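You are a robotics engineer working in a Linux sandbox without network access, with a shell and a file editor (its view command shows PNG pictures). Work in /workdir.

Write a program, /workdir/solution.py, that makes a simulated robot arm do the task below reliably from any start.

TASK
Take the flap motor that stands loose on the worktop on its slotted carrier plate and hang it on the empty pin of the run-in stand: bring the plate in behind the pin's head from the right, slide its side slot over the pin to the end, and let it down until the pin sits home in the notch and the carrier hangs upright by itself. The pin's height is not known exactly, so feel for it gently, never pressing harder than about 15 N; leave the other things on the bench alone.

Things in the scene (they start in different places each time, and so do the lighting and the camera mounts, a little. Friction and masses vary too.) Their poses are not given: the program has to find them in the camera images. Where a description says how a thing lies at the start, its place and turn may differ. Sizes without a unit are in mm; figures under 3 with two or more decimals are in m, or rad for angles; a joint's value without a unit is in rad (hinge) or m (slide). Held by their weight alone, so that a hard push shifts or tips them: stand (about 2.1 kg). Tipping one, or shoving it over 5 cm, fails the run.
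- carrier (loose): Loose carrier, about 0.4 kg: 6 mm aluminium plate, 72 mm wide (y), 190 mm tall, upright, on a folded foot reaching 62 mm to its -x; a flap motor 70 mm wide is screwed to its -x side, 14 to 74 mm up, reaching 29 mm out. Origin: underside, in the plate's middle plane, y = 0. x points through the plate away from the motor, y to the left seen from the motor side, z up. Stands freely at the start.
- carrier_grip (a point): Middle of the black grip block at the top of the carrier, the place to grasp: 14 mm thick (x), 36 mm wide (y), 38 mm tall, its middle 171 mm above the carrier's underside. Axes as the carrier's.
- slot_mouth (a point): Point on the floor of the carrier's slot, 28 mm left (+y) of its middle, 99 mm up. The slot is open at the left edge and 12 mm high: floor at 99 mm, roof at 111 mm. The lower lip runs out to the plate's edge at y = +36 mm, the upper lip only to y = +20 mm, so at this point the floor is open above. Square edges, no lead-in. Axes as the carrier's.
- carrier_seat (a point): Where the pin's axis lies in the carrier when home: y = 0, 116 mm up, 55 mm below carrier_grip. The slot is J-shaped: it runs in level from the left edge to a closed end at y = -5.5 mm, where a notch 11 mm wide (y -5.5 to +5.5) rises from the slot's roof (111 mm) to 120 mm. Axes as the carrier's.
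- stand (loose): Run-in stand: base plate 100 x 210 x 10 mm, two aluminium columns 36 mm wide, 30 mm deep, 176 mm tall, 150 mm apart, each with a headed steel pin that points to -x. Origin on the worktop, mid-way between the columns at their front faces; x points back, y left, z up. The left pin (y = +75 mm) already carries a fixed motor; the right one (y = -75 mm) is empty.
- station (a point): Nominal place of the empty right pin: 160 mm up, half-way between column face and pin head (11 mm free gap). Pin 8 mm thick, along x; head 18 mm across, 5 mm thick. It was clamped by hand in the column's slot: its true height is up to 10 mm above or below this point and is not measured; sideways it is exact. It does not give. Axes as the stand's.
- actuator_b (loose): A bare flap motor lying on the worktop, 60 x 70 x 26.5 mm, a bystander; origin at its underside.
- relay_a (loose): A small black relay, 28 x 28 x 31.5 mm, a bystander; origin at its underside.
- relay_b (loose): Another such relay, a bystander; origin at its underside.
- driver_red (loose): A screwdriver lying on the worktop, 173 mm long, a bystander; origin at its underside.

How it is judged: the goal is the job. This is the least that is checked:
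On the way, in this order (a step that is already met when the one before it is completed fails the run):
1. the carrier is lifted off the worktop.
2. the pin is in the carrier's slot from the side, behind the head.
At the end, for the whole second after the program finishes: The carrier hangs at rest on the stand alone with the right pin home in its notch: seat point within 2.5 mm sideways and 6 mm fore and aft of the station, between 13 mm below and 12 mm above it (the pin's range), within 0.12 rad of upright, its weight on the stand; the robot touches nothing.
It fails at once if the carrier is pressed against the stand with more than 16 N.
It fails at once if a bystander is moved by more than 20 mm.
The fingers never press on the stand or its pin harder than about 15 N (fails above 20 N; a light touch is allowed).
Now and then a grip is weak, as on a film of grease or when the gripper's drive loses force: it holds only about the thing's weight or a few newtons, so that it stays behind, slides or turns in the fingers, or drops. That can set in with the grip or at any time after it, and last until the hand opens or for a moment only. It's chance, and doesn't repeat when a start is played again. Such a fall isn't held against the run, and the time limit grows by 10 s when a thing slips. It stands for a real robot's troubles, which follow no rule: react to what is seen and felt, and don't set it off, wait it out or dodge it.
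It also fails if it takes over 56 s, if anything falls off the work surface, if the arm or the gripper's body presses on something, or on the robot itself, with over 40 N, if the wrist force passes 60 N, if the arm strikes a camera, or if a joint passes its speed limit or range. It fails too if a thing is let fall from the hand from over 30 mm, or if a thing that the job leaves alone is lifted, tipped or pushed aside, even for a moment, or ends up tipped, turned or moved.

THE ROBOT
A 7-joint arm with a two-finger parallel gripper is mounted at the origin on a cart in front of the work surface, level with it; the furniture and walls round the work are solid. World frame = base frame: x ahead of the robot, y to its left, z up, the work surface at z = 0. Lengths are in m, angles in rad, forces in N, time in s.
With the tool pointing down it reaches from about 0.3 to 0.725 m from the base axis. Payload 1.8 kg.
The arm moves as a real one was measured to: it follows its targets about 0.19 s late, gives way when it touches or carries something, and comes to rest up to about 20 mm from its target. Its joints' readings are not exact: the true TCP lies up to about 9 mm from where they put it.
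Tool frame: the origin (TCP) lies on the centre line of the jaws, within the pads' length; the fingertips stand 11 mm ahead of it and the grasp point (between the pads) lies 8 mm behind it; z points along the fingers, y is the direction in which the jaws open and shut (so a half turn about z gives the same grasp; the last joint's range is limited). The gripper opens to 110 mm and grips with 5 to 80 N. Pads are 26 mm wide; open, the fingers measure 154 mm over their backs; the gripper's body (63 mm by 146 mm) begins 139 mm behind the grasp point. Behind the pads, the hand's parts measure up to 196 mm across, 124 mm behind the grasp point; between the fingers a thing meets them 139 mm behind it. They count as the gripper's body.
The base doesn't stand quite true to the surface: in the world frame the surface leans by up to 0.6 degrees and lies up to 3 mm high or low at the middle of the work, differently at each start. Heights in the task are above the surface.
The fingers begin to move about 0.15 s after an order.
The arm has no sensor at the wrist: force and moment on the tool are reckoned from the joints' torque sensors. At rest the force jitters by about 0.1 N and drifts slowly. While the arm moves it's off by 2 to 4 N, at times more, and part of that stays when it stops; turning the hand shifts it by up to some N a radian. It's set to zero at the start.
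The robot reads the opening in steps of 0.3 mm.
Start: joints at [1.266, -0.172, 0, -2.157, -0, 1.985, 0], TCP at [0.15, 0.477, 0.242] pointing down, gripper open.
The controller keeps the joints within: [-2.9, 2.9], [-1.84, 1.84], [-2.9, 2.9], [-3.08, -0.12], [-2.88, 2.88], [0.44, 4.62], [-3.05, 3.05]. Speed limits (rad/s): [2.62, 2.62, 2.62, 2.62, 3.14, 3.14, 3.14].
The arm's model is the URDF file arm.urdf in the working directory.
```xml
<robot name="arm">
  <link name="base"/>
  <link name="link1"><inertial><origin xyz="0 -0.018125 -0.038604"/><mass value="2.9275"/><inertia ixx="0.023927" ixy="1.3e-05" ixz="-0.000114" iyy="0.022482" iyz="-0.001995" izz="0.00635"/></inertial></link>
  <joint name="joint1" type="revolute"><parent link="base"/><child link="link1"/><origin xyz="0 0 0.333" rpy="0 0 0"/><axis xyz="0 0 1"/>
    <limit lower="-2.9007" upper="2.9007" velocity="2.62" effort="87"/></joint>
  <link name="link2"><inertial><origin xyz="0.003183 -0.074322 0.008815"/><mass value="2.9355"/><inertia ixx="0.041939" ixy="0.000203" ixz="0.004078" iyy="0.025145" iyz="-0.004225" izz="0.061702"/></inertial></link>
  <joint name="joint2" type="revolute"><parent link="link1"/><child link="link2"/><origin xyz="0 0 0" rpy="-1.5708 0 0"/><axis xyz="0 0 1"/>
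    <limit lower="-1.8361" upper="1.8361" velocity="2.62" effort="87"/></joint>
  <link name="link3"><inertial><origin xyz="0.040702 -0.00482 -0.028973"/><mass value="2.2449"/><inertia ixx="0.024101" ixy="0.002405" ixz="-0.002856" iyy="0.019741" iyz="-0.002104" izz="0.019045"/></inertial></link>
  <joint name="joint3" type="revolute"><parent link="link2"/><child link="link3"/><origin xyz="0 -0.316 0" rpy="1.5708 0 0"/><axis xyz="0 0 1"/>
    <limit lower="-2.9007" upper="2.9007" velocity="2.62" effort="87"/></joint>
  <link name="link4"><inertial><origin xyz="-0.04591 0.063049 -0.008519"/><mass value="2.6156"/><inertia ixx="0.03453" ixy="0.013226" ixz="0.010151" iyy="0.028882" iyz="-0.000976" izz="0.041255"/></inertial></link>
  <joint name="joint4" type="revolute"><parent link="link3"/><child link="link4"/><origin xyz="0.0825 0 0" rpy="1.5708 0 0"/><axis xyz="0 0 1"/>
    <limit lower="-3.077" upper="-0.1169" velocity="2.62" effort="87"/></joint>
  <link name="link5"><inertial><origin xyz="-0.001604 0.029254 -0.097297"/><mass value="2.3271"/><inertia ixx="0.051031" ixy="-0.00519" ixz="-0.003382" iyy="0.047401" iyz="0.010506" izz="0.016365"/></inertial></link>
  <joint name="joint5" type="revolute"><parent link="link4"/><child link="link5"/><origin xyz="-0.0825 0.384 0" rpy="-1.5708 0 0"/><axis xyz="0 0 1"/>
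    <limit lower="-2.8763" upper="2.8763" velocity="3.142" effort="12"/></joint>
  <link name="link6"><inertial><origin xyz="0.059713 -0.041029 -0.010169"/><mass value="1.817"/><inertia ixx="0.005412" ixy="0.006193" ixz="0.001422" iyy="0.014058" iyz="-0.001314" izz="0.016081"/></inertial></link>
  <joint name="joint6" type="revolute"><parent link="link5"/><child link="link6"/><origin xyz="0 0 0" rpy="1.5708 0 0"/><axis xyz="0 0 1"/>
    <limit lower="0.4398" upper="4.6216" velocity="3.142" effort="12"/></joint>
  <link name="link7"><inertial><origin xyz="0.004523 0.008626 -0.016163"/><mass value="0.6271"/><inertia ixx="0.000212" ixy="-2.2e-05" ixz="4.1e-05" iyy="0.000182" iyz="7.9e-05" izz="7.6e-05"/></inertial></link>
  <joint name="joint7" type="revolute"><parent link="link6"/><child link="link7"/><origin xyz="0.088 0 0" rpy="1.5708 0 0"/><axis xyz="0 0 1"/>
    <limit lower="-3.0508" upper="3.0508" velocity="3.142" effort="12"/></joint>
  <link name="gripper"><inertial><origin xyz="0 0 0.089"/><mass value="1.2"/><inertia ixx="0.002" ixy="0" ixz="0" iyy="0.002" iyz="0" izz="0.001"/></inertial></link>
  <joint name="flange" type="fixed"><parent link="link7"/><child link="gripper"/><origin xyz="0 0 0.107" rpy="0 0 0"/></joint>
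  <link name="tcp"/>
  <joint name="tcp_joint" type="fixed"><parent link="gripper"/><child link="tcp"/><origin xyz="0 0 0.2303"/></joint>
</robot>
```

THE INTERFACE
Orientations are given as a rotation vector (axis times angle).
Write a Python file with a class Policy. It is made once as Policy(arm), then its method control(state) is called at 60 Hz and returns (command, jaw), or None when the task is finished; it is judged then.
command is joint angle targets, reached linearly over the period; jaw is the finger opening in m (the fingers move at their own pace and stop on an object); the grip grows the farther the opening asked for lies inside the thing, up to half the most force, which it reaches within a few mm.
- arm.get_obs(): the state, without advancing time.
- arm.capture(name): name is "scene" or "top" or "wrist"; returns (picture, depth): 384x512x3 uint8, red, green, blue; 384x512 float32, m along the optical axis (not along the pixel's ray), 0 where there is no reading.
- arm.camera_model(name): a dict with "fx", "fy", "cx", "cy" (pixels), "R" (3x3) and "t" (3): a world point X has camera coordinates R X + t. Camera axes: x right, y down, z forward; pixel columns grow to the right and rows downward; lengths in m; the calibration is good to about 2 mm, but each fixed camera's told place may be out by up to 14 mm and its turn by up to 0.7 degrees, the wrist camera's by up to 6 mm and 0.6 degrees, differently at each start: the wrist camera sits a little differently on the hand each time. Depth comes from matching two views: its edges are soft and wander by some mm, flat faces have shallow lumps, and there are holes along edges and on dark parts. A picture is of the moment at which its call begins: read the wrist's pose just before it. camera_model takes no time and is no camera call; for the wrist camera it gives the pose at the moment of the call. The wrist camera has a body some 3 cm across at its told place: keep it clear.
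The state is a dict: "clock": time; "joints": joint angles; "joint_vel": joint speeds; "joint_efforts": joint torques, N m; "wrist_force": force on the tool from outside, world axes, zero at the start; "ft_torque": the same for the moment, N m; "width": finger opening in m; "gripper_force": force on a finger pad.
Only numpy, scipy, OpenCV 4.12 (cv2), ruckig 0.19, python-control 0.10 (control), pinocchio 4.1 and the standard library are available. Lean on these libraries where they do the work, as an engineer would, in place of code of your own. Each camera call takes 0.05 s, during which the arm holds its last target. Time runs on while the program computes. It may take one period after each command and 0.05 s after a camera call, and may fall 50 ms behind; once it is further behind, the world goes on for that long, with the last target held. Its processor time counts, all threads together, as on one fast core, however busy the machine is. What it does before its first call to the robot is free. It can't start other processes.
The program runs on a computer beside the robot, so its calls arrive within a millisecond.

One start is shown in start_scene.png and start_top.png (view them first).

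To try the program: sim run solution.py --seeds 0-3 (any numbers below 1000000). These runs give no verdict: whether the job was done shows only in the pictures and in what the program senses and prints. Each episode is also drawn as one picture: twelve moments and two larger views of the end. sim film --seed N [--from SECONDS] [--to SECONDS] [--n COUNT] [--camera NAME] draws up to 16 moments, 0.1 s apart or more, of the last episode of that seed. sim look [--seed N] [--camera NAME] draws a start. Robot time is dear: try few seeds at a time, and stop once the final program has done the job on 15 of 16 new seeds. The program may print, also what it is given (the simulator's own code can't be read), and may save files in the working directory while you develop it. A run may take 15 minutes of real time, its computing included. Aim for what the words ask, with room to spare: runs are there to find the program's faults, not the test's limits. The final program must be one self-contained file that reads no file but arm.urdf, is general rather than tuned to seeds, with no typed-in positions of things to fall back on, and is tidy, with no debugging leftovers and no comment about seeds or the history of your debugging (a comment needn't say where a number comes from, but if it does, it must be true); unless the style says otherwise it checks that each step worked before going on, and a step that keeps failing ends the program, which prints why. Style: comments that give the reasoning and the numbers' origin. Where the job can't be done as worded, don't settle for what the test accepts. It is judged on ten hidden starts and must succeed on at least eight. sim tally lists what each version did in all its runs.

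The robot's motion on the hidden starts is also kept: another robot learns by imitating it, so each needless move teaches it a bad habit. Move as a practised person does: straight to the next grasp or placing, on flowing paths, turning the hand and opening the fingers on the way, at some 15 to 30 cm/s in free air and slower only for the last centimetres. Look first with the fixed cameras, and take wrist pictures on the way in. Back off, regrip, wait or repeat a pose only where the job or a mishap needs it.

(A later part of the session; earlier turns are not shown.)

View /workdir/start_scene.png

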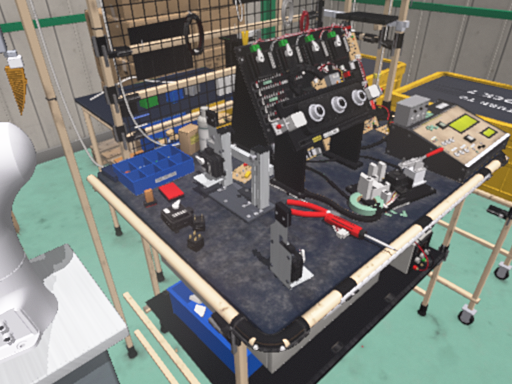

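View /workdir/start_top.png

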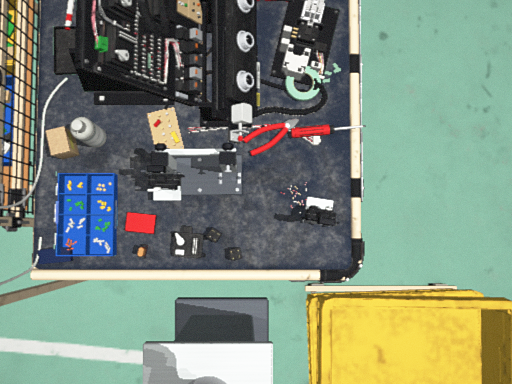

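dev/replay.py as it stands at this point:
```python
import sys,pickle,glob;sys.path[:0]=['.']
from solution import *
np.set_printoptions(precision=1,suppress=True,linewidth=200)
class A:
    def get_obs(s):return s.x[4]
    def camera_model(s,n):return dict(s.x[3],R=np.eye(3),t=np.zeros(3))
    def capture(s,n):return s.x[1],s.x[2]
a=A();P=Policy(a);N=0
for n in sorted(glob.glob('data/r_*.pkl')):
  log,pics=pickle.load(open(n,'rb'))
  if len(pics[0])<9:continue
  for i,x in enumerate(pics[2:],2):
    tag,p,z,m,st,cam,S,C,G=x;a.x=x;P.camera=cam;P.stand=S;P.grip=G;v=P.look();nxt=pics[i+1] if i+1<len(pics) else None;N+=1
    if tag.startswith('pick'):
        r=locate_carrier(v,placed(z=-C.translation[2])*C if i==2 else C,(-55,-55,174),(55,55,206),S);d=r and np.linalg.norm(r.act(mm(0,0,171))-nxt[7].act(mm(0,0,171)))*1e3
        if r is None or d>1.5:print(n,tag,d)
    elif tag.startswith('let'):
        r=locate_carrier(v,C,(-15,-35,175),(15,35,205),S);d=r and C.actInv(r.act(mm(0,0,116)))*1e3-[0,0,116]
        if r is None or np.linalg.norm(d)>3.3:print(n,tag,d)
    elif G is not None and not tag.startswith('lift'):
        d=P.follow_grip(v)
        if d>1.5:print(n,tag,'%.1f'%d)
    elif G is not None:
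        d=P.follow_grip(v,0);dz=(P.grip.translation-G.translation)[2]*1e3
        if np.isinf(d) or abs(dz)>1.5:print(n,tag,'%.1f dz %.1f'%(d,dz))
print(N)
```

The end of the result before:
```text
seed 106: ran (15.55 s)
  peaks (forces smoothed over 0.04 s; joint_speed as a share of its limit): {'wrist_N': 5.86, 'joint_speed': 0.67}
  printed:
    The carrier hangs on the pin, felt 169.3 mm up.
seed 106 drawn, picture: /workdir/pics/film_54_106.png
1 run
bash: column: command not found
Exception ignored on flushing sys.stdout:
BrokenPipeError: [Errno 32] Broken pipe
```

```bash
cd /workdir && (time OMP_NUM_THREADS=1 timeout 1500 python3 dev/replay.py) 2>&1 | tail -60; awk 'length>100{print FILENAME": "FNR}' solution.py; wc -l solution.py
```

```bash
cd /workdir && sed -n 1,520p solution.py
```

```bash
cd /workdir && sed -n 520,1100p solution.py
```

```text
data/r_1638.pkl bring_in 5.6 4.6
data/r_1638.pkl set_down 7.9 1.9
data/r_1638.pkl seat 14.0 1.6
data/r_1648.pkl pick 3.1 27.85314269202806
data/r_1648.pkl pick 7.0 None
data/r_1648.pkl pick 10.9 None
data/r_1648.pkl pick 14.7 None
data/r_2079.pkl seat 11.7 3.1
data/r_2098.pkl seat 11.2 3.5
data/r_2119.pkl feel_for_pin 8.3 1.8
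data/r_2119.pkl feel_for_pin 8.5 2.0
data/r_2119.pkl seat 10.6 4.3
data/r_2138.pkl seat 11.2 3.3
data/r_2175.pkl recover 5.5 inf
data/r_2175.pkl set_down 6.3 inf
data/r_2194.pkl recover 6.9 inf
data/r_2194.pkl set_down 7.9 inf
data/r_2213.pkl feel_for_pin 9.3 inf
data/r_2213.pkl recover 9.4 inf
data/r_2213.pkl set_down 11.6 inf
data/r_2213.pkl pick 16.1 None
data/r_2213.pkl pick 17.8 None
data/r_2213.pkl pick 20.4 None
data/r_2213.pkl pick 21.8 None
data/r_2213.pkl pick 23.0 None
data/r_2232.pkl seat 9.7 5.9
data/r_2362.pkl bring_in 11.9 3.0
data/r_2444.pkl recover 6.6 24.5
data/r_2444.pkl lift 9.1 5.1 dz -5.0
data/r_2444.pkl lift 12.0 4.3 dz -4.3
data/r_2472.pkl lift 5.0 16.0 dz -15.8
data/r_2472.pkl recover 5.1 5.9
data/r_2472.pkl recover 8.5 21.9
data/r_2501.pkl bring_in 5.6 2.2
data/r_2501.pkl recover 6.3 21.6
data/r_2501.pkl set_down 6.8 3.7
341

real	0m5.658s
user	0m4.866s
sys	0m0.504s
1052 solution.py
```

```text
"""Hang the flap motor's carrier on the empty pin of the run-in stand.

The top camera tells roughly where carrier and stand are. The hand takes the grip
block from above, with the wrist camera over the slot's mouth: from there it sees
plate and pin in one picture, so the errors of camera mount and joint readings
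drop out of the 2.5 mm that the plate has on either side behind the pin's head.
The rest goes by touch: raise the slot's floor to the pin, slide to the slot's
end, let down until the pin takes the weight.

Poses are pinocchio SE3s, in m. Dimensions of things are written in mm, in the
frames of the task's description; they are the task's unless marked as measured.
"""
from collections import deque

import cv2
import numpy as np
import pinocchio as pin
from ruckig import ControlInterface, InputParameter, Ruckig, Synchronization, Trajectory
from scipy.optimize import least_squares

DT = 1 / 60
MM = 1e-3
WORLD = pin.SE3.Identity()
UP = np.array([0, 0, 1.])


class GiveUp(Exception):
    """The job cannot go on."""


class Mishap(Exception):
    """A step did not work out, and can be tried again."""


class Slip(Mishap):
    """The carrier moved in the fingers or left them."""


class Bump(Mishap):
    """A move that should have been free met something."""


def mm(*values):
    return np.array(values, float) * MM


def placed(x=0., y=0., z=0., roll=0., pitch=0., yaw=0.):
    return pin.SE3(pin.rpy.rpyToMatrix(roll, pitch, yaw), np.array([x, y, z], float))


def shifted(x, y, z):
    """A pure shift, given in mm."""
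    return placed(*mm(x, y, z))


def coordinates(pose):
    return np.r_[pose.translation, pin.rpy.matrixToRpy(pose.rotation)]


def mapped(pose, points):
    return points @ pose.rotation.T + pose.translation


def within(points, low, high):
    return ((points > low) & (points < high)).all(-1)


# ------------------------------------------------------------------------ the arm

# The hand frame lies at the grasp point, 8 mm behind the TCP. Its axes are those of a
# carrier held upright: x across the jaws, y towards the wrist camera, z up.
HAND_IN_TOOL = pin.SE3(np.array([[0., 1, 0], [1, 0, 0], [0, 0, -1]]), mm(0, 0, -8))

# The arm's own servo, identified from logged targets, angles and torques in free air:
# springs and dampers at the joints and at the flange, acting on a target 0.1 s old.
JOINT_SPRING = np.array([40., 30, 50, 25, 35, 25, 10])
JOINT_DAMPER = np.array([4., 6, 5, 5, 3, 2, 1])
FLANGE_SPRING = np.repeat([400., 15], 3)
FLANGE_DAMPER = np.repeat([37., 2], 3)
DELAY = 0.1
# From the same logs: the torque that keeps a joint moving is BIAS +- FRICTION (N m).
FRICTION = np.array([.9, 1., .75, .97, .7, .68, .52])
BIAS = np.array([-.28, -1.35, .42, 1.29, -.08, 0, 0])


class Kinematics:
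    def __init__(self):
        self.model = pin.buildModelFromUrdf("arm.urdf")
        tcp = self.model.frames[self.model.getFrameId("tcp")]
        self.hand_id = self.model.addFrame(pin.Frame(
            "hand", tcp.parentJoint, tcp.placement * HAND_IN_TOOL, pin.FrameType.OP_FRAME))
        self.flange_id = self.model.getFrameId("gripper")
        self.data = self.model.createData()

    def hand(self, q):
        pin.framesForwardKinematics(self.model, self.data, q)
        return self.data.oMf[self.hand_id].copy()

    def jacobian(self, q, frame):
        return pin.computeFrameJacobian(
            self.model, self.data, q, frame, pin.LOCAL_WORLD_ALIGNED).copy()

    def torque(self, q, v=np.zeros(7), a=np.zeros(7)):
        return pin.rnea(self.model, self.data, q, v, a).copy()

    def solve(self, goal, q):
        """Joint angles near q for a hand pose. Joint 3 stays put, so the elbow stays up."""
        q, free = q.copy(), [0, 1, 3, 4, 5, 6]
        for _ in range(3):
            now = self.hand(q)
            error = np.r_[goal.translation - now.translation,
                          pin.log3(goal.rotation @ now.rotation.T)]
            q[free] += np.linalg.solve(self.jacobian(q, self.hand_id)[:, free], error)
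        return q


class Path:
    """The hand's course in (x, y, z, roll, pitch, yaw), as a sum of straight strokes.

    A stroke begun before the last one ends rounds the corner between the two, and a
    correction from a picture is just one more stroke, so the hand need not stop.
    """

    def __init__(self, start):
        self.goal = np.array(start)
        self.strokes = []

    def add(self, now, goal, speed, accel=1., duration=0.):
        """Start a stroke from the former goal to a new one; returns the time it ends."""
        step = goal - self.goal
        # Ruckig limits each axis; scaling by the leading axis' share limits their sum.
        share = (abs(step[:3]).max() + 1e-9) / (np.linalg.norm(step[:3]) + 1e-9)
        order = self.limits(speed * share, accel * share)
        order.target_position = np.where(abs(step) > 1e-7, step, 0.)
        order.minimum_duration = max(duration, DT)
        return self.start(now, order)

    def brake(self, now):
        """Drop all strokes and come to rest quickly; returns the time of rest."""
        here, after = self.at(now), self.at(now + DT)
        self.goal, self.strokes = here, []
        order = self.limits(1., 2.)
        order.control_interface = ControlInterface.Velocity
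        order.synchronization = Synchronization.No
        order.current_velocity = (after - here) / DT
        return self.start(now, order)

    @staticmethod
    def limits(speed, accel):
        order = InputParameter(6)
        order.max_velocity = [speed] * 3 + [1.85] * 3  # measured: the wrist lags above 2 rad/s
        order.max_acceleration = [accel] * 3 + [6.] * 3
        order.max_jerk = [6 * accel] * 3 + [36.] * 3
        order.synchronization = Synchronization.Phase
        return order

    def start(self, now, order):
        stroke = Trajectory(6)
        Ruckig(6).calculate(order, stroke)
        step = np.array(stroke.at_time(stroke.duration)[0])
        self.strokes.append((now, stroke, step))
        self.goal = self.goal + step
        return now + stroke.duration

    def at(self, t):
        here = self.goal.copy()
        for begun, stroke, step in self.strokes:
            if t < begun + stroke.duration:
                # Before its start a stroke runs on steadily, which matters to a braking one.
                position, velocity, _ = map(np.array, stroke.at_time(max(t - begun, 0.)))
                here += position + velocity * min(t - begun, 0.) - step
        return here


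class Servo:
    """Makes the soft, sticky arm follow a path to about 1 mm, and tells the force on it."""

    def __init__(self, kin, state):
        self.kin = kin
        q = state["joints"]
        # time, target sent, and the path's angles and speeds
        self.sent = deque([(state["clock"], q, q, 0 * q)], maxlen=12)
        self.bias = BIAS.copy()
        self.load = 0.          # weight in the hand, N
        self.touching = False   # in contact, an error must not be learnt as friction
        self.forces = deque(maxlen=15)

    def acting(self, now):
        """The target that acts on the arm now, and the angles and speeds it is meant to bring."""
        times, *series = map(np.array, zip(*self.sent))
        return [np.array([np.interp(now - DELAY, times, column) for column in rows.T])
                for rows in series]

    def impedance(self, q):
        J = self.kin.jacobian(q, self.kin.flange_id)
        return (J, np.diag(JOINT_SPRING) + J.T * FLANGE_SPRING @ J,
                np.diag(JOINT_DAMPER) + J.T * FLANGE_DAMPER @ J)

    def sense(self, state):
        """The wrist force is reckoned from the torque sensors and shares their error of
        2 to 4 N. That error shows as the difference between their readings and the torque
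        that the servo is known to exert; without it, about 0.3 N of noise is left."""
        q = state["joints"]
        J, spring, damper = self.impedance(q)
        target = self.acting(state["clock"])[0]
        exerted = self.kin.torque(q) + spring @ (target - q) - damper @ state["joint_vel"]
        error = np.linalg.lstsq(J.T, exerted - state["joint_efforts"], rcond=None)[0]
        self.forces.append(state["wrist_force"] - error[:3])

    def force(self, samples=5):
        """A median, since a step in the target leaves a spike of one or two samples."""
        return np.median(list(self.forces)[-samples:], axis=0)

    def command(self, state, path):
        """The target at which the servo's springs give the torque that the path needs."""
        now, kin = state["clock"], self.kin
        then, held, near, _ = self.sent[-1]
        before, here, after = (kin.solve(placed(*path.at(now + d)), near) for d in (-DT, 0, DT))
        v, a = (after - before) / (2 * DT), (after - 2 * here + before) / DT ** 2
        if now - then > 1.5 * DT:  # the last target was held while a picture was taken
            self.sent.append((now - DT, held, before, v))
        J, spring, damper = self.impedance(here)
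        _, angles, speeds = self.acting(now)
        error, speed_error = angles - state["joints"], speeds - state["joint_vel"]
        # The gains were tuned on a replica of the identified arm, its friction up to 15 % off.
        # The bias it learns is bounded, so that the arm still yields to what it meets.
        if not self.touching:
            self.bias += 2 * DT * np.clip(spring @ error, -.5, .5)
            self.bias = np.clip(self.bias, BIAS - .8 * FRICTION, BIAS + .8 * FRICTION)
        torque = (damper @ v + kin.torque(here, v, a) - kin.torque(here) + J[2] * self.load
                  + self.bias + .95 * FRICTION * np.tanh((v + 6 * error) / .005)
                  + spring @ (.5 * error + .07 * speed_error))
        target = here + np.linalg.solve(spring, torque)
        self.sent.append((now, target, here, v))
        return target


# ------------------------------------------------------------------------ seeing

class View:
    """A picture with its depth, and the pose of the camera that took it."""

    def __init__(self, picture, depth, model, pose):
        self.depth, self.pose = depth, pose
        self.blind = []  # boxes (frame, low, high) whose depth points are ignored
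        self.focal = np.array([model["fx"], model["fy"]])
        self.centre = np.array([model["cx"], model["cy"]])
        self.size = np.array(depth.shape[::-1])
        grey = cv2.cvtColor(picture, cv2.COLOR_RGB2GRAY).astype(np.float32)
        self.grey = cv2.GaussianBlur(grey, (0, 0), .7)

    def pixels(self, points, frame):
        p = mapped(self.pose.actInv(frame), points)
        return p[..., :2] / p[..., 2:] * self.focal + self.centre

    def points(self, frame, low, high, blind=()):
        """The depth points in a box of the frame, but for those in the blind boxes."""
        corners = np.stack(np.meshgrid(*zip(low, high)), -1).reshape(-1, 3)
        uv = np.clip(self.pixels(corners, frame), 0, self.size).astype(int)
        (u0, v0), (u1, v1) = uv.min(0), uv.max(0)
        vu = np.argwhere(self.depth[v0:v1, u0:u1] > 0) + [v0, u0]
        rays = np.c_[(vu[:, ::-1] - self.centre) / self.focal, np.ones(len(vu))]
        points = mapped(frame.actInv(self.pose), rays * self.depth[tuple(vu.T)][:, None])
        points = points[within(points, low, high)]
        for other, *box in (*self.blind, *blind):
            points = points[~within(mapped(other.actInv(frame), points), *box)]
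        return points

    def pixel_size(self, point):
        return self.pose.actInv(point)[2] / self.focal[0]

    def shade(self, uv):
        flat = uv.reshape(len(uv), -1, 2).astype(np.float32)
        values = cv2.remap(self.grey, flat, None, cv2.INTER_LINEAR,
                           borderMode=cv2.BORDER_REPLICATE)
        return values.reshape(uv.shape[:-1])


class Outline:
    """Straight edges of a thing, matched to steps in a picture's brightness.

    Edges in the depth wander by some mm; in the picture they are good to a pixel.
    Each is given as (start, end, direction to its brighter side, number of samples).
    """

    def __init__(self, edges):
        rows = []
        for start, end, bright, count in edges:
            start, span = mm(*start), mm(*end) - mm(*start)
            rows += [(start + span * (i + .5) / count, span / np.linalg.norm(span) * MM,
                      mm(*bright)) for i in range(count)]
        self.points, self.along, self.bright = map(np.array, zip(*rows))

    def project(self, view, frame):
        uv = view.pixels(self.points, frame)
        along = view.pixels(self.points + self.along, frame) - uv
        along /= np.linalg.norm(along, axis=1, keepdims=True)
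        across = along[:, ::-1] * [1, -1]
        side = (view.pixels(self.points + self.bright, frame) - uv) * across
        return uv, along, across * np.sign(side.sum(1, keepdims=True))

    def search(self, view, frame, slack):
        """The best contrast within slack pixels of the frame, and the shift (m) to it."""
        steps = np.arange(-slack, slack + 1.)
        shifts = np.dstack(np.meshgrid(steps, steps)).reshape(-1, 2)
        uv, _, across = self.project(view, frame)
        bright, dark = (view.shade(uv + shifts[:, None] + gap * across) for gap in (2, -2))
        contrast = ((bright - dark) / (bright + dark + 20)).mean(1)
        best = np.argmax(contrast - .002 * np.linalg.norm(shifts, axis=1))  # ties: the nearer
        size = view.pixel_size(frame.act(self.points.mean(0)))
        return contrast[best], view.pose.rotation @ np.r_[shifts[best] * size, 0]

    def fit(self, view, frame, spread, reach, pivot=(0, 0, 0)):
        """Refine a pose. Spread is how far it may be off along and about its own axes at the
        pivot (mm); 0 holds an axis fixed. Also returns the share of samples on an edge."""
        spread, free, pivot = np.array(spread), np.flatnonzero(spread), shifted(*pivot)

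        def moved(x):
            return frame * pivot * placed(*(spread * np.bincount(free, x, 6))) * pivot.inverse()

        def misfit(x):
            return ((view.pixels(self.points, moved(x)) - found) * across).sum(1) * seen

        x = np.zeros(len(free))
        for pixels in (reach, 2):
            uv, along, across = self.project(view, moved(x))
            offset, seen = self.steepest(view, uv, along, across, pixels)
            found = uv + offset[:, None] * across
            x = least_squares(lambda x: np.r_[misfit(x), .5 * x], x,
                              loss="soft_l1", f_scale=.4, max_nfev=8).x
        return moved(x), np.mean(seen & (abs(misfit(x)) < 1.5))

    @staticmethod
    def steepest(view, uv, along, across, reach):
        """How far across each sample the brightness rises most, and whether it does."""
        steps = np.arange(-reach - 1, reach + 1.25, .5)
        line = uv[:, None] + steps[:, None] * across[:, None]
        profile = np.mean([view.shade(line + d * along[:, None]) for d in (-1.5, 0, 1.5)], 0)
        slope = profile[:, 2:] - profile[:, :-2]
        k = slope[:, 1:-1].argmax(1) + 1
        left, peak, right = (slope[np.arange(len(k)), k + i] for i in (-1, 0, 1))
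        seen = (peak > 4) & (peak >= np.maximum(left, right)) & within(uv, 4, view.size - 5)
        vertex = .25 * (right - left) / np.maximum(2 * peak - left - right, 1e-3)
        return np.where(seen, steps[k + 1] + vertex, 0), seen


# Measured in wrist pictures: the foot's top (4 mm up, 67 mm wide), the crossbar behind the
# columns (125 mm up, 15 mm wide), and the 0.3 mm by which bright faces bleed into dark ones.
FOOT_EDGES = [((-62, -30, 4), (-62, 30, 4), (1, 0, 0), 10),
              ((-60, 33.5, 4), (-44, 33.5, 4), (0, -1, 0), 5),
              ((-60, -33.5, 4), (-48, -33.5, 4), (0, 1, 0), 4)]
# Of the plate's edge above the slot only the motor's side is used: the camera sits a little
# off the middle and sees part of the back face, which would shift the other side.
PLATE_EDGES = [((-3.3, 20, 116), (-3.3, 20, 146), (1, 0, 0), 4),
               ((-1, 18, 152), (1, 18, 152), (0, 1, 0), 4)]        # where it enters the block
BAR_EDGES = [((29.2, -50, 125), (29.2, 50, 125), (1, 0, 0), 14),
             ((44.8, -50, 125), (44.8, 50, 125), (-1, 0, 0), 14)]
CAP_EDGES = [((.4, -91, 176), (.4, -59, 176), (-1, 0, 0), 12),     # the right column's black top
             ((29.6, -91, 176), (29.6, -59, 176), (1, 0, 0), 8),
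             ((2, -57.4, 176), (28, -57.4, 176), (0, 1, 0), 8),
             ((2, -92.6, 176), (28, -92.6, 176), (0, -1, 0), 8)]
FOOT, CARRIER = Outline(FOOT_EDGES), Outline(FOOT_EDGES + PLATE_EDGES)
BAR, COLUMN = Outline(BAR_EDGES), Outline(CAP_EDGES + BAR_EDGES)

# The stand as the top camera's blurred depth shows it: x from, to, y from, to, height.
STAND_BLOCKS = [(-10, 44, -93, -57, 170), (-10, 44, 57, 93, 170), (30, 44, -57, 57, 110),
                (-42, -10, 40, 110, 115), (-14, 0, 57, 93, 215)]


def calibrate_wrist(view, width):
    """The wrist camera's true pose on the hand, from the fingertips in its picture.

    The view's pose is the told one, in the hand frame. The tips are 19 mm below the
    grasp point; the fingers' backs, as measured, widen by 1 mm in 1.8.
    """
    edges = []
    for side in (-1, 1):
        x = side * (width / 2 / MM + .3)
        edges += [((x, -10, -19), (x, 10, -19), (-side, 0, 0), 10),
                  ((x, -13.2, -17), (x, -13.2, 11), (0, -1, 0), 8),
                  ((x + side, 13.2, -16), (x + 16 * side, 13.2, 11), (side, 0, 0), 8)]
    tips = Outline(edges)
    _, shift = tips.search(view, WORLD, 16)  # 6 mm and 0.6 degrees make 14 pixels
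    hand, share = tips.fit(view, placed(*shift), [.004, .004, .004, 0, 0, .01], 3)
    if share < .6:
        raise GiveUp("the fingertips are not to be made out in the wrist picture")
    return hand.actInv(view.pose)


def worktop(points):
    """The plane z = a x + b y + c through the commonest heights: most is bare worktop."""
    points = points[::len(points) // 3000 + 1]
    flat = np.c_[points[:, :2], np.ones(len(points))]
    plane = np.array([0, 0, np.percentile(points[:, 2], 35)])
    for band in (.008, .004, .003, .002):
        near = abs(flat @ plane - points[:, 2]) < band
        plane = np.linalg.lstsq(flat[near], points[near, 2], rcond=None)[0]
    return plane


class Bench:
    """A height map of all within the arm's reach, from the top camera."""

    CELL = .004
    LOW, HIGH = np.array([.28, -.38]), np.array([.76, .38])

    def __init__(self, view):
        self.view = view
        points = view.points(WORLD, [*self.LOW, -.04], [*self.HIGH, .4])
        self.plane = worktop(points)
        shape = np.ceil((self.HIGH - self.LOW) / self.CELL).astype(int) + 1
        self.heights = np.full(shape, -1, np.float32)
        index = ((points[:, :2] - self.LOW) / self.CELL).astype(int)
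        above = points[:, 2] - points[:, :2] @ self.plane[:2] - self.plane[2]
        np.maximum.at(self.heights, tuple(index.T), above.astype(np.float32))
        self.known = self.heights > -1
        self.heights[~self.known] = 0
        self.cells = self.LOW + (np.dstack(np.indices(shape)) + .5) * self.CELL

    def standing(self, x, y, yaw):
        return placed(x, y, self.plane @ [x, y, 1], yaw=yaw)

    @staticmethod
    def grounded(pose):
        """The worktop is known to lie near z = 0, better than this camera can tell."""
        return placed(z=-pose.translation[2]) * pose

    def covered(self, frame, low, high):
        local = (self.cells - frame.translation[:2]) @ frame.rotation[:2, :2]
        return within(local, mm(*low), mm(*high))

    def find_stand(self):
        """Match the stand's relief, turned up to 0.5 rad from facing the robot."""
        cells = np.dstack(np.mgrid[-20:21, -34:35]) * self.CELL / MM
        matches = []
        for yaw in np.linspace(-.5, .5, 11):
            local = cells @ placed(yaw=yaw).rotation[:2, :2]
            relief = np.zeros(cells.shape[:2], np.float32)
            for x0, x1, y0, y1, top in STAND_BLOCKS:
                relief[within(local, [x0, y0], [x1, y1])] = top
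            scores = cv2.matchTemplate(self.heights, cv2.GaussianBlur(relief, (0, 0), 1),
                                       cv2.TM_CCOEFF_NORMED)
            _, score, _, (j, i) = cv2.minMaxLoc(scores)
            matches.append((score, *self.cells[i + 20, j + 34], yaw))
        score, *place = max(matches)
        stand, share = BAR.fit(self.view, self.standing(*place), [.01, 0, 0, 0, 0, .1], 5)
        if score < .4 or share < .5:
            raise GiveUp("the stand is not to be seen from above")
        return self.grounded(stand)

    def find_carrier(self, stand):
        """A small peak some 190 mm high, with the bright foot showing which way it faces."""
        raised = (self.heights > .12) & ~self.covered(stand, (-50, -100), (65, 130))
        count, labels = cv2.connectedComponents(cv2.dilate(raised.astype(np.uint8), None))
        best, carrier = .25, None  # measured: the foot's contrast is above 0.4
        for label in range(1, count):
            blob = (labels == label) & raised
            top = self.heights[blob].max()
            if not (.14 < top < .21 and 4 < blob.sum() < 200):  # the block covers 32 cells
                continue
            x, y = self.cells[blob & (self.heights > top - .035)].mean(0)
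            for yaw in np.linspace(-np.pi, np.pi, 48, endpoint=False):
                contrast, _ = FOOT.search(self.view, self.standing(x, y, yaw), 3)
                if contrast > best:
                    best, carrier = contrast, self.standing(x, y, yaw)
        if carrier is None:
            raise GiveUp("no upright carrier is to be seen from above")
        return self.grounded(FOOT.fit(self.view, carrier, [.01, .01, 0, 0, 0, .2], 5)[0])

    def clutter(self, stand, carrier):
        """Cells that hold something other than stand and carrier. Measured: lumps in the
        depth seldom pass 12 mm, a relay shows over 20 mm."""
        raised = cv2.medianBlur((self.heights > .013).astype(np.uint8), 3) > 0
        return (raised & ~self.covered(carrier, (-66, -60), (42, 60))
                & ~self.covered(stand, (-68, -118), (60, 125)))

    def bare_under(self, poses, stand, carrier):
        """Whether the foot, with 15 mm to spare, is over no bystander in any of these poses."""
        tall = cv2.dilate((self.heights > .1).astype(np.uint8), np.ones((11, 11))) > 0
        things = self.cells[self.clutter(stand, carrier) & ~tall]  # the rig juts out overhead
        return not any(within((things - pose.translation[:2]) @ pose.rotation[:2, :2],
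                              mm(-77, -51), mm(18, 51)).any() for pose in poses)

    def clear_place(self, near, stand, carrier):
        """The nearest point with 55 mm of bare worktop round it, enough for the foot
        (49 mm from middle to corner). The carrier's first place is always one."""
        bare = cv2.medianBlur(self.known.astype(np.uint8), 5) > 0
        bare |= self.covered(carrier, (-66, -60), (42, 60))
        bare &= ~self.clutter(stand, carrier) & ~self.covered(stand, (-68, -118), (60, 125))
        room = cv2.distanceTransform(np.pad(bare, 1).astype(np.uint8), cv2.DIST_L2, 5)[1:-1, 1:-1]
        places = np.vstack([self.cells[room * self.CELL > .055], carrier.act(mm(-30, 0, 0))[:2]])
        return places[np.linalg.norm(places - near, axis=1).argmin()]


def locate_carrier(view, guess, low, high, stand, held=False):
    """The carrier's pose from a wrist picture, or None. The top of its grip block is
    sought between the corners low and high (mm, in the guessed carrier frame)."""
    column = stand, mm(-20, -100, 0), mm(55, -50, 186)  # with pin and knob, nearly as high
    points = view.points(guess, mm(*low), mm(*high), blind=[column])
    # Black parts have holes in the depth, so the top is taken to be the highest
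    # 4 mm layer that holds a seventh of its 14 x 36 mm.
    enough = int(72 * MM ** 2 / view.pixel_size(guess.act(mm(0, 0, 190))) ** 2)
    z = np.sort(points[:, 2])
    dense = z[enough:][z[enough:] - z[:-enough] < 4 * MM] if len(z) > enough else []
    if not len(dense):
        return None
    top = points[abs(points[:, 2] - dense[-1] + 3 * MM) < 4 * MM]
    top = top[np.linalg.norm(top - np.median(top, axis=0), axis=1) < 26 * MM]
    if len(top) < enough:
        return None
    x, y = np.percentile(top[:, :2], [3, 97], axis=0).mean(0)
    block = guess * placed(0 if held else x, y, np.median(top[:, 2]))  # the pads centre it
    slope = np.polyfit(top[:, 1], top[:, 2], 1)[0]
    slope = slope if abs(slope) > .06 else 0.  # less is lost in the depth's lumps

    # The foot, 186 mm further down, tells how it is turned and how it leans.
    def hanging(roll=0., pitch=0., yaw=0.):
        return block * placed(0, 0, 0, roll, pitch, yaw) * shifted(0, 0, -190)

    yaws = [0.] if held else np.linspace(-.3, .3, 7)
```

```text
    yaws = [0.] if held else np.linspace(-.3, .3, 7)
    _, shift, yaw = max(((*FOOT.search(view, hanging(slope, 0, yaw), 18), yaw) for yaw in yaws),
                        key=lambda match: match[0])
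    shift = hanging(yaw=yaw).rotation.T @ shift / .186
    spread = [0, .002, 0, .02, .01, 0] if held else [.001, .002, 0, .02, .02, .1]
    # The search can be drawn to the edge of a shadow or of the stand's base, so it
    # must fit clearly better than the guessed attitude does.
    (kept, kept_share), (found, share) = (
        CARRIER.fit(view, frame, spread, 8, pivot=(0, 0, 190))
        for frame in (hanging(), hanging(slope + shift[1], -shift[0], yaw)))
    if max(kept_share, share) < .45:
        return None
    return found if share > kept_share + .05 else kept


def locate_stand(view, guess):
    """The stand's pose from a wrist picture of its right column."""
    # Its upright is the worktop's, as seen: hand and camera can be tilted by over a degree.
    bench = view.points(guess, mm(-160, -230, -15), mm(110, 40, 15))
    if len(bench) < 1000:
        raise Mishap("the worktop is not in the wrist picture")
    a, b, c = worktop(bench)
    guess = guess * placed(z=c, roll=b, pitch=-a)
    low = np.array([-35, -125])
    points = view.points(guess, mm(*low, 168), mm(65, -25, 184))
    level = np.zeros((101, 101), np.float32)  # 1 mm cells: what is as high as the column
    level[tuple((points[:, :2] / MM - low).astype(int).T)] = 1
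    level = cv2.morphologyEx(level, cv2.MORPH_CLOSE, np.ones((3, 3)))
    # Its top is 30 x 36 mm, with air in front and at both sides; behind it is a knob.
    kernel = np.full((36, 48), -1, np.float32)
    kernel[6:, 6:42] = 1
    _, area, _, (j, i) = cv2.minMaxLoc(cv2.matchTemplate(level, kernel, cv2.TM_CCORR))
    if area < .5 * 30 * 36:
        raise Mishap("the stand's column is not in the wrist picture")
    middle = mm(*(low + [i + 21, j + 24]))
    top = np.median(points[within(points[:, :2], middle - .012, middle + .012), 2])
    frame = guess * placed(*(np.r_[middle, top] - mm(15, -75, 176)))
    stand, share = COLUMN.fit(view, frame, [.002, .002, 0, 0, 0, .03], 5, pivot=(15, -75, 0))
    if share < .3:
        raise Mishap("the column's edges are not to be made out")
    return stand


def pin_height(view, stand):
    """Rough height (mm) of the pin's axis from depth; unseen, the lowest it can be."""
    shaft = view.points(stand, mm(-9, -77.5, 148), mm(-3, -72.5, 180))
    return np.clip(np.median(shaft[:, 2]) / MM - 3.5, 150, 170) if len(shaft) > 15 else 150.


# ------------------------------------------------------------------------ the job

GRIP_HEIGHT = 171       # mm, the grip block's middle on the carrier
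# Jaw openings. The top camera can be 30 mm out, and the fingers must not hide the block.
# Letting go takes little, and the test rig juts out close behind the stand.
WIDE, OPEN, AJAR, SHUT = .07, .04, .026, 0.
# Room under the carrier, mm. It goes low where the way is bare, so that if it slips it has
# not far to fall: over the stand's 10 mm base only, or else over the 31.5 mm relays too.
LOW_CARRY, HIGH_CARRY = 20, 45
HOVER = 120             # mm above the grip: time to correct by the wrist picture on the way down
# The pin's axis in the carrier (mm). The slot's floor is at 99, its roof at 111, its end
# at y = -5.5, the notch's top at 120; the pin's radius is 4.
MOUTH_Y, END_Y = 28, -1.5
FLOOR_Z, SLOT_Z, SEAT_Z = 103, 105, 116
ENTRY_Z = 112           # the floor then passes 4 mm under the pin's head
STAGE_Y = 105           # the turning foot (72 mm) clears the column (18 mm) by 15 mm
STAGE_AHEAD = 22        # and the turning fingers clear the test rig
LEAN = .012             # rad, foot away from the column, so that it cannot catch there first
TOUCH = 1.8             # N, six times the noise
BORNE = 2.5             # N: most of the weight has left the hand
BUMP = 6.               # N, on a move that should touch nothing
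FIRM = 20.              # N on a pad; a sound grip gives 40
ATTEMPTS = 6


class Policy:
    """The job is one generator, which yields once in each control period."""

    def __init__(self, arm):
        self.arm = arm
        self.kin = Kinematics()
        self.job = self.work()
        self.state = self.servo = self.path = self.jaw = None
        self.camera = None      # wrist camera in the hand frame
        self.bench = None
        self.first_seen = None  # stand and carrier, in the top camera's slightly false world
        self.stand = self.carrier = None
        self.pin_z = 150.       # mm; the lowest it can be, until seen and felt
        self.grip = None        # carrier in the hand frame, while it is held
        self.empty = np.zeros(3)    # force reading with nothing in the hand
        self.weight = 3.9           # N; that of 0.4 kg, until it has been felt
        self.free = None            # force reading with the carrier hanging free in the hand

    def control(self, state):
        self.state = state
        if self.servo is None:
            self.servo = Servo(self.kin, state)
            self.path = Path(coordinates(self.hand))
            self.jaw = state["width"]
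        self.servo.sense(state)
        try:
            next(self.job)
        except StopIteration:
            return None
        except GiveUp as reason:
            print(f"Stopped: {reason}.")
            return None
        return self.servo.command(self.arm.get_obs(), self.path), self.jaw

    def work(self):
        self.survey()
        yield from self.reach_over()
        trouble = None
        for _ in range(ATTEMPTS):
            try:
                if trouble:
                    yield from self.recover(trouble)
                if self.grip is None:
                    yield from self.pick(speed=.06 if trouble else .15)
                if not self.on_pin():
                    yield from self.bring_in()
                    yield from self.feel_for_pin()
                yield from self.seat()
                yield from self.let_go()
                print(f"The carrier hangs on the pin, felt {self.pin_z:.1f} mm up.")
                return
            except Mishap as mishap:
                print(f"At {self.now:.1f} s: {mishap}.")
                trouble = mishap
        yield from self.until(self.path.brake(self.now) + DELAY)
        raise GiveUp(f"{ATTEMPTS} attempts have failed; in the last, {trouble}")

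    # -- the steps

    def survey(self):
        told = self.capture("wrist")
        told.pose = self.hand.actInv(told.pose)
        self.camera = calibrate_wrist(told, self.state["width"])
        self.bench = Bench(self.capture("top"))
        self.stand = self.bench.find_stand()
        self.carrier = self.bench.find_carrier(self.stand)
        self.first_seen = self.stand, self.carrier

    def reach_over(self):
        """Swing round to above the carrier, turning the hand and narrowing the jaws.

        A post stands close beside the parked hand, so the swing first draws in towards
        the base, and the hand turns only after that. The camera must end up on the slot's
        side, even where the other way round would be the shorter turn.
        """
        hover = self.course(self.carrier * shifted(0, 0, GRIP_HEIGHT + HOVER))
        drawn_in = self.path.goal * [.72, .72, 1, 0, 0, 1]
        drawn_in[2] = hover[2]
        self.jaw = WIDE
        yield from self.until(self.go(drawn_in, .28) - .45)
        bearing = np.mean([np.arctan2(p[1], p[0]) for p in (drawn_in, hover)])
        midway = np.r_[.37 * np.cos(bearing), .37 * np.sin(bearing), drawn_in[2:]]
        corner = self.go(midway, .28)
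        yield from self.until(self.now + .25)
        turned = self.go(np.r_[midway[:5], hover[5]], .28, duration=1.9)
        yield from self.until(corner - .45)
        yield from self.until(self.go(hover, .28, duration=turned + .2 - self.now) - .45)

    def pick(self, speed):
        """Come down on the grip block, correcting by a wrist picture, and close."""
        def above():
            hand = self.carrier * shifted(0, 0, GRIP_HEIGHT)
            place = self.stand.actInv(hand.translation) / MM
            if within(place[:2], (-35, -120), (60, -30)):  # fingertips 5 mm over the column
                hand = hand * shifted(0, 0, max(0, 176 + 5 + 19 - place[2]))
            return self.course(hand)

        end = self.go(above(), speed, accel=.5)
        yield from self.until(self.now + .35, rest=self.empty)
        seen = locate_carrier(self.look(), self.carrier, (-55, -55, 174), (55, 55, 206), self.stand)
        if seen is None:
            raise Mishap("the grip block is not under the hand")
        stand, carrier = self.first_seen
        if self.stand is stand:  # the top camera is out alike for both things
            self.stand = placed(*(seen.translation - carrier.translation)) * stand
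        self.carrier = seen
        end = max(end, self.go(above(), .15))
        # The fingers start 0.15 s after the order; by the time they meet, the hand is there.
        yield from self.until(end - .08, rest=self.empty)
        self.jaw = SHUT
        yield from self.until(self.now + .1)
        self.empty = self.servo.force(9)
        yield from self.until(self.now + .7, done=self.firm)
        if not (self.between_fingers() and self.firm()):
            raise Mishap("the fingers have no firm hold of the grip block")
        self.grip = self.centred(self.hand.actInv(self.carrier))
        self.take_weight()
        if not self.on_pin():
            yield from self.lift()

    def lift(self):
        rise = max(self.carry_height() * MM - self.clearance(), 8 * MM)
        self.go(self.path.goal + [0, 0, rise, 0, 0, 0], .15)
        yield from self.until(self.now + .38)  # by then a carrier left behind shows
        # Sideways the picture from above may be 3 mm off, so only the height tells a slip.
        expected = self.grip.translation[2]
        moved = self.follow_grip(self.look(), noise=0)
        if np.isinf(moved) or expected - self.grip.translation[2] > 3 * MM:
            raise Slip("the carrier is not seen to come up with the hand")

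    def bring_in(self):
        """Carry it round to the pin's right and in, until the pin is over the slot's mouth."""
        yield from self.withdraw(self.carry)
        # It rises to its carrying height before it has gone far, not bit by bit on the way.
        stage = self.holding(STAGE_Y, self.pin_z - self.carry_height(), STAGE_AHEAD)
        self.go(np.r_[self.path.goal[:2], stage[2], self.path.goal[3:]], .15)
        end = self.go(stage, .25)
        while end - self.now > 1.3:
            yield from self.carry(self.now + .6)
            self.check_grip(self.look())
        yield from self.carry(end - .35)
        # The plate starts well ahead of the column's face and closes in as the pictures
        # get better; measured, their error is up to 3 % of the distance still to go.
        self.go(self.holding(STAGE_Y, ENTRY_Z, STAGE_AHEAD), .1)
        end = self.go(self.holding(MOUTH_Y + 3, ENTRY_Z, ahead=8), .08, accel=.4)
        for moment, ahead in ((self.now + .4, 2), (self.now + .8, 1), (end, 0)):
            yield from self.carry(moment)
            view = self.look()
            self.check_grip(view)
            self.stand = locate_stand(view, self.stand)
            self.pin_z = pin_height(view, self.stand)
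            self.go(self.holding(MOUTH_Y, ENTRY_Z, ahead), .05)
        yield from self.carry(self.now + .1)
        self.free = self.servo.force(15)

    def feel_for_pin(self):
        """Raise the slot's floor until it touches the pin from below."""
        touched = yield from self.feel(self.holding(MOUTH_Y, FLOOR_Z - 4), UP, .018)
        # A weak grip gives way at the pin before the touch can be felt.
        self.check_grip(self.look(), noise=0, limit=3 if touched else 1.5)
        if not touched:  # higher than it looked: go on through the rest of its range
            rest = 170 - self.pin_z
            touched = yield from self.feel(self.holding(MOUTH_Y, FLOOR_Z - 4 - rest), UP, .018)
            self.check_grip(self.look(), noise=0)
        x, y, z = self.pin_in_carrier()
        felt = self.pin_z + FLOOR_Z - z
        if not (touched and 146 < felt < 174 and abs(x) < 3 and abs(y - MOUTH_Y) < 5):
            raise Mishap("the slot's floor did not meet the pin")
        self.pin_z = felt

    def seat(self):
        """Slide the slot over the pin to its end and let the notch down on it.

        With the pin in the slot, letting go would tip the carrier off. So a slip is made
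        up for with the hand here, and a snag is met by levelling and a little more force.
        """
        left = self.stand.rotation[:, 1]
        for force in (TOUCH, 3., 4.5):
            self.servo.load = self.weight
            _, y, z = self.pin_in_carrier()
            if z < SEAT_Z - 4:
                end = self.go(self.holding(y, SLOT_Z), .02, accel=.5)
                yield from self.until(max(end - .15, self.now + .15))
                touched = yield from self.feel(self.holding(END_Y - 5, SLOT_Z), left, .025, force)
                self.follow_grip(self.look())
                _, y, z = self.pin_in_carrier()
                if not self.on_pin():
                    raise Mishap("the pin did not enter the slot")
                if y > END_Y + 4:
                    continue
                if touched:  # the slot's end is a better measure than the pictures
                    self.stand = self.stand * shifted(0, END_Y - y, 0)
                self.go(self.holding(0, max(z, SLOT_Z)), .02, accel=.5)
                yield from self.until(self.now + .2)
            borne = yield from self.feel(self.holding(0, SEAT_Z + 5), -UP, .018, BORNE)
            self.servo.load = 0.
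            self.follow_grip(self.look())
            if borne and self.at_home():
                return
        raise Mishap("the pin does not go home")

    def let_go(self):
        self.carrier, self.grip = self.hand * self.grip, None
        self.jaw = AJAR
        yield from self.until(self.now + .25)
        yield from self.until(self.go(self.path.goal + mm(0, 0, 75, 0, 0, 0), .15) + DELAY)
        seen = locate_carrier(self.look(), self.carrier, (-15, -35, 175), (15, 35, 205), self.stand)
        if seen is None:
            raise Mishap("the carrier is not on the pin")
        self.carrier = seen
        if not self.at_home() or seen.rotation[2, 2] < np.cos(.1):
            raise Mishap("the carrier does not hang home and upright")

    # -- when something has gone wrong

    def recover(self, mishap):
        """Get back to a state from which the job can go on."""
        last = self.carrier if self.grip is None else self.hand * self.grip
        yield from self.until(self.path.brake(self.now) + DELAY)
        if self.grip is not None and self.between_fingers():
            moved = self.follow_grip(self.look())
            if np.isfinite(moved) or self.borne_by_hand():
                if self.on_pin():
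                    yield from self.back_out()
                if self.clearance() < .004:
                    yield from self.set_down()
                elif self.borne_by_hand():
                    yield from self.withdraw(self.until)
                    if moved < 3 and self.firm() and not isinstance(mishap, Slip):
                        return
                    # A grip that has failed is not to be trusted with the touches to come.
                    yield from self.set_down()
                last = self.hand * self.grip
        self.carrier, self.grip, self.servo.load = last, None, 0.
        self.jaw = OPEN
        yield from self.until(self.now + .45)  # the fingers open, the carrier stops rocking
        yield from self.find_again(isinstance(mishap, Bump))

    def back_out(self):
        """Lift the pin out of the notch and slide off it, the way it came in."""
        _, y, _ = self.pin_in_carrier()
        self.take_weight()
        yield from self.until(self.go(self.holding(y, SLOT_Z), .02) + DELAY)
        clear = self.holding(MOUTH_Y + 4, SLOT_Z)
        if (yield from self.feel(clear, -self.stand.rotation[:, 1], .025, BUMP)):
            raise Mishap("the carrier is stuck on the pin")

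    def withdraw(self, wait):
        """If the carrier is too near the column to be turned, take it away to the right."""
        x, y, _ = self.station().actInv((self.hand * self.grip).translation) / MM
        if np.hypot(x, y) < STAGE_Y - 15:
            under_pin = min(self.pin_in_carrier()[2] - SLOT_Z, 0)  # keeps the floor off the pin
            step = self.stand.rotation @ mm(0, -STAGE_Y - y, under_pin)
            yield from wait(self.go(self.path.goal + np.r_[step, 0, 0, 0], .1, accel=.5) - .2)

    def set_down(self):
        """Stand the carrier upright on bare worktop, to take it afresh."""
        carrier = self.hand * self.grip
        x, y, z, _, _, yaw = coordinates(carrier)
        height = self.clearance()
        if height > .006:  # it may have been carried over something
            middle = self.on_map(carrier.act(mm(-30, 0, 0)))
            x, y = [x, y] + self.bench.clear_place(middle, *self.first_seen) - middle
        over = self.course(placed(x, y, z, yaw=yaw) * self.grip.inverse())
        yield from self.until(self.go(over, .12) - .1)
        if height > .012:
            yield from self.until(self.go(over - [0, 0, height - .008, 0, 0, 0], .1) - .1)
        yield from self.feel(over - [0, 0, height + .008, 0, 0, 0], -UP, .03, BORNE)
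        self.follow_grip(self.look())

    def find_again(self, bumped):
        """With open fingers, find the carrier and put the hand over its grip block."""
        def sought():
            """It is where it was last seen, or upright on whatever is below there."""
            x, y, _, _, _, yaw = coordinates(self.carrier)
            below = placed(x, y, self.stand.translation[2], yaw=yaw)
            view = self.look()
            return (locate_carrier(view, self.carrier, (-20, -35, 178), (20, 35, 202), self.stand)
                    or locate_carrier(view, below, (-70, -70, 180), (70, 70, 250), self.stand))

        seen = sought()
        if seen is not None and not bumped:
            x, y, _ = self.hand.actInv(seen.act(mm(0, 0, GRIP_HEIGHT))) / MM
            if abs(x) < 10 and abs(y) < 25:  # still between the fingers or right under them
                self.carrier = seen
                return
        high = self.path.goal * [1, 1, 1, 0, 0, 1]
        high[2] = self.stand.translation[2] + (GRIP_HEIGHT + HOVER) * MM
        yield from self.until(self.go(high, .2))
        seen = sought()
        if seen is None:  # out of the top camera's way, for a look at the whole bench
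            high[:2] *= .32 / np.linalg.norm(high[:2])
            yield from self.until(self.go(high, .25) + DELAY)
            stand = self.first_seen[0]
            seen = Bench(self.capture("top")).find_carrier(stand)
            seen = placed(*(self.stand.translation - stand.translation)) * seen
        self.carrier = seen
        hover = self.course(seen * shifted(0, 0, GRIP_HEIGHT + HOVER))
        yield from self.until(self.go(hover, .25) - .2)

    # -- what is known

    @property
    def now(self):
        return self.arm.get_obs()["clock"]

    @property
    def hand(self):
        return self.kin.hand(self.state["joints"])

    def capture(self, name):
        self.state = self.arm.get_obs()
        model = self.arm.camera_model(name)
        pose = pin.SE3(np.array(model["R"]), np.array(model["t"])).inverse()
        return View(*self.arm.capture(name), model, pose)

    def look(self):
        view = self.capture("wrist")
        view.pose = self.hand * self.camera
        gap = self.state["width"] / 2 / MM - 2  # the fingers, with their soft edges in the depth
        view.blind = [(self.hand, mm(gap, -20, -28), mm(120, 20, 150)),
                      (self.hand, mm(-120, -20, -28), mm(-gap, 20, 150))]
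        return view

    def between_fingers(self):
        return .009 < self.state["width"] < .018  # the block is 14 mm; the pads give 2

    def firm(self):
        return self.state["gripper_force"] > FIRM

    def borne_by_hand(self):
        return self.empty[2] - self.servo.force(9)[2] > .4 * self.weight

    @staticmethod
    def centred(grip):
        """The pads leave the carrier free only to slide and turn in their own plane."""
        _, y, z = grip.act(mm(0, 0, 190))
        return placed(0, y, z, roll=coordinates(grip)[3]) * shifted(0, 0, -190)

    def take_weight(self):
        self.servo.load = self.weight
        self.free = self.empty - self.weight * UP

    def follow_grip(self, view, noise=2):
        """Measure the carrier in the hand; returns how far its seat has moved there (mm).
        Changes within the noise are dropped, so as not to blur what has been felt."""
        seen = locate_carrier(view, self.hand * self.centred(self.grip),
                              (-4, -35, 155), (4, 35, 205), self.stand, held=True)
        if seen is None:
            return np.inf
        grip, seat = self.hand.actInv(seen), mm(0, 0, SEAT_Z)
        moved = np.linalg.norm(grip.act(seat) - self.grip.act(seat)) / MM
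        if moved > noise:
            self.grip = grip
        return moved

    def check_grip(self, view, noise=2, limit=3):
        moved = self.follow_grip(view, noise)
        if moved > limit:
            raise Slip(f"the carrier has slipped {moved:.0f} mm in the fingers"
                       if np.isfinite(moved) else "the carrier is not to be seen in the fingers")

    def clearance(self):
        """Height of the held carrier's underside over the worktop."""
        return self.stand.actInv((self.hand * self.grip).translation)[2]

    def on_map(self, point):
        """Where a point is on the top camera's map, which is out as the stand was."""
        return (point - self.stand.translation + self.first_seen[0].translation)[:2]

    def carry_height(self):
        way = np.linspace(self.path.goal, self.holding(STAGE_Y, SLOT_Z, STAGE_AHEAD), 40)
        poses = [placed(*self.on_map(step[:3]), yaw=step[5]) for step in way]
        bare = self.bench.bare_under(poses, *self.first_seen)
        return LOW_CARRY if bare else HIGH_CARRY

    def station(self):
        """The middle of the pin's free length, in the stand's axes."""
        return self.stand * shifted(-5.5, -75, self.pin_z)

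    def pin_in_carrier(self):
        carrier = self.carrier if self.grip is None else self.hand * self.grip
        return carrier.actInv(self.station().translation) / MM

    def on_pin(self):
        return within(self.pin_in_carrier(), (-6, -8, 99), (6, 21, 123))

    def at_home(self):
        """In the notch the pin is 9 mm higher than it can be anywhere else in the slot."""
        return within(self.pin_in_carrier(), (-6, -5, SEAT_Z - 4), (6, 5, SEAT_Z + 5))

    # -- moving

    def course(self, hand):
        """Path coordinates of a hand pose, its yaw chosen to suit the last joint.

        That joint is at 0 when the camera points away from the base, and turns 3.05 rad
        either way. In the gap the hand stops short and the pads turn the carrier the rest.
        """
        goal = coordinates(hand)
        middle = np.arctan2(goal[1], goal[0]) - np.pi / 2
        last = self.path.goal[5]
        turn = last + (goal[5] - last + np.pi) % (2 * np.pi) - np.pi - middle
        if abs(turn) > 3.2:
            turn -= 2 * np.pi * np.sign(turn)
        goal[5] = middle + np.clip(turn, -2.97, 2.97)
        return goal

    def holding(self, y, z, ahead=0.):
        """Where the hand holds the carrier square to the stand with the pin at (y, z) in
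        it, and the plate so many mm ahead of the middle of the gap."""
        carrier = self.station() * placed(-ahead * MM, pitch=LEAN) * shifted(0, -y, -z)
        return self.course(carrier * self.grip.inverse())

    def go(self, goal, speed, **limits):
        self.servo.touching = False
        return self.path.add(self.now, goal, speed, **limits)

    def halt(self, axes):
        """Stop dead. The path runs ahead of the hand, so it is taken back to where the
        hand is, along the axes that this matrix projects onto."""
        here = self.path.at(self.now)
        here[:3] += axes @ (self.hand.translation - here[:3])
        self.path = Path(here)

    def until(self, moment, rest=None, done=lambda: False):
        """Let the path run. Given the force that is due, stop at a bump."""
        while self.now < moment and not done():
            yield
            if rest is not None and np.linalg.norm(self.servo.force() - rest) > BUMP:
                self.halt(np.eye(3))
                raise Bump("the hand has bumped into something")

    def carry(self, moment):
        """Let the path run with the carrier hanging free, watching and learning its weight."""
        for _ in self.until(moment, rest=self.free):
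            yield
            if not (self.borne_by_hand() and self.between_fingers()):
                raise Slip("the carrier's weight has left the hand")
            if not self.firm():
                raise Mishap("the grip has lost its force")
            weight = self.empty[2] - self.servo.force(9)[2]
            self.weight += .03 * (np.clip(weight, 2.5, 5.5) - self.weight)
            self.take_weight()

    def feel(self, goal, direction, speed, force=TOUCH):
        """Move towards goal until something resists along direction; returns whether so."""
        end = self.go(goal, speed, accel=.3)
        while self.now < end + 2 * DELAY:
            yield
            if not self.between_fingers():
                raise Slip("the carrier has left the fingers")
            change = self.servo.force() - self.free
            resistance = -change @ direction
            self.servo.touching = np.linalg.norm(change) > 1
            if resistance > force or np.linalg.norm(change) > force + BUMP:
                self.halt(np.outer(direction, direction))
                return resistance > force
        return False
```

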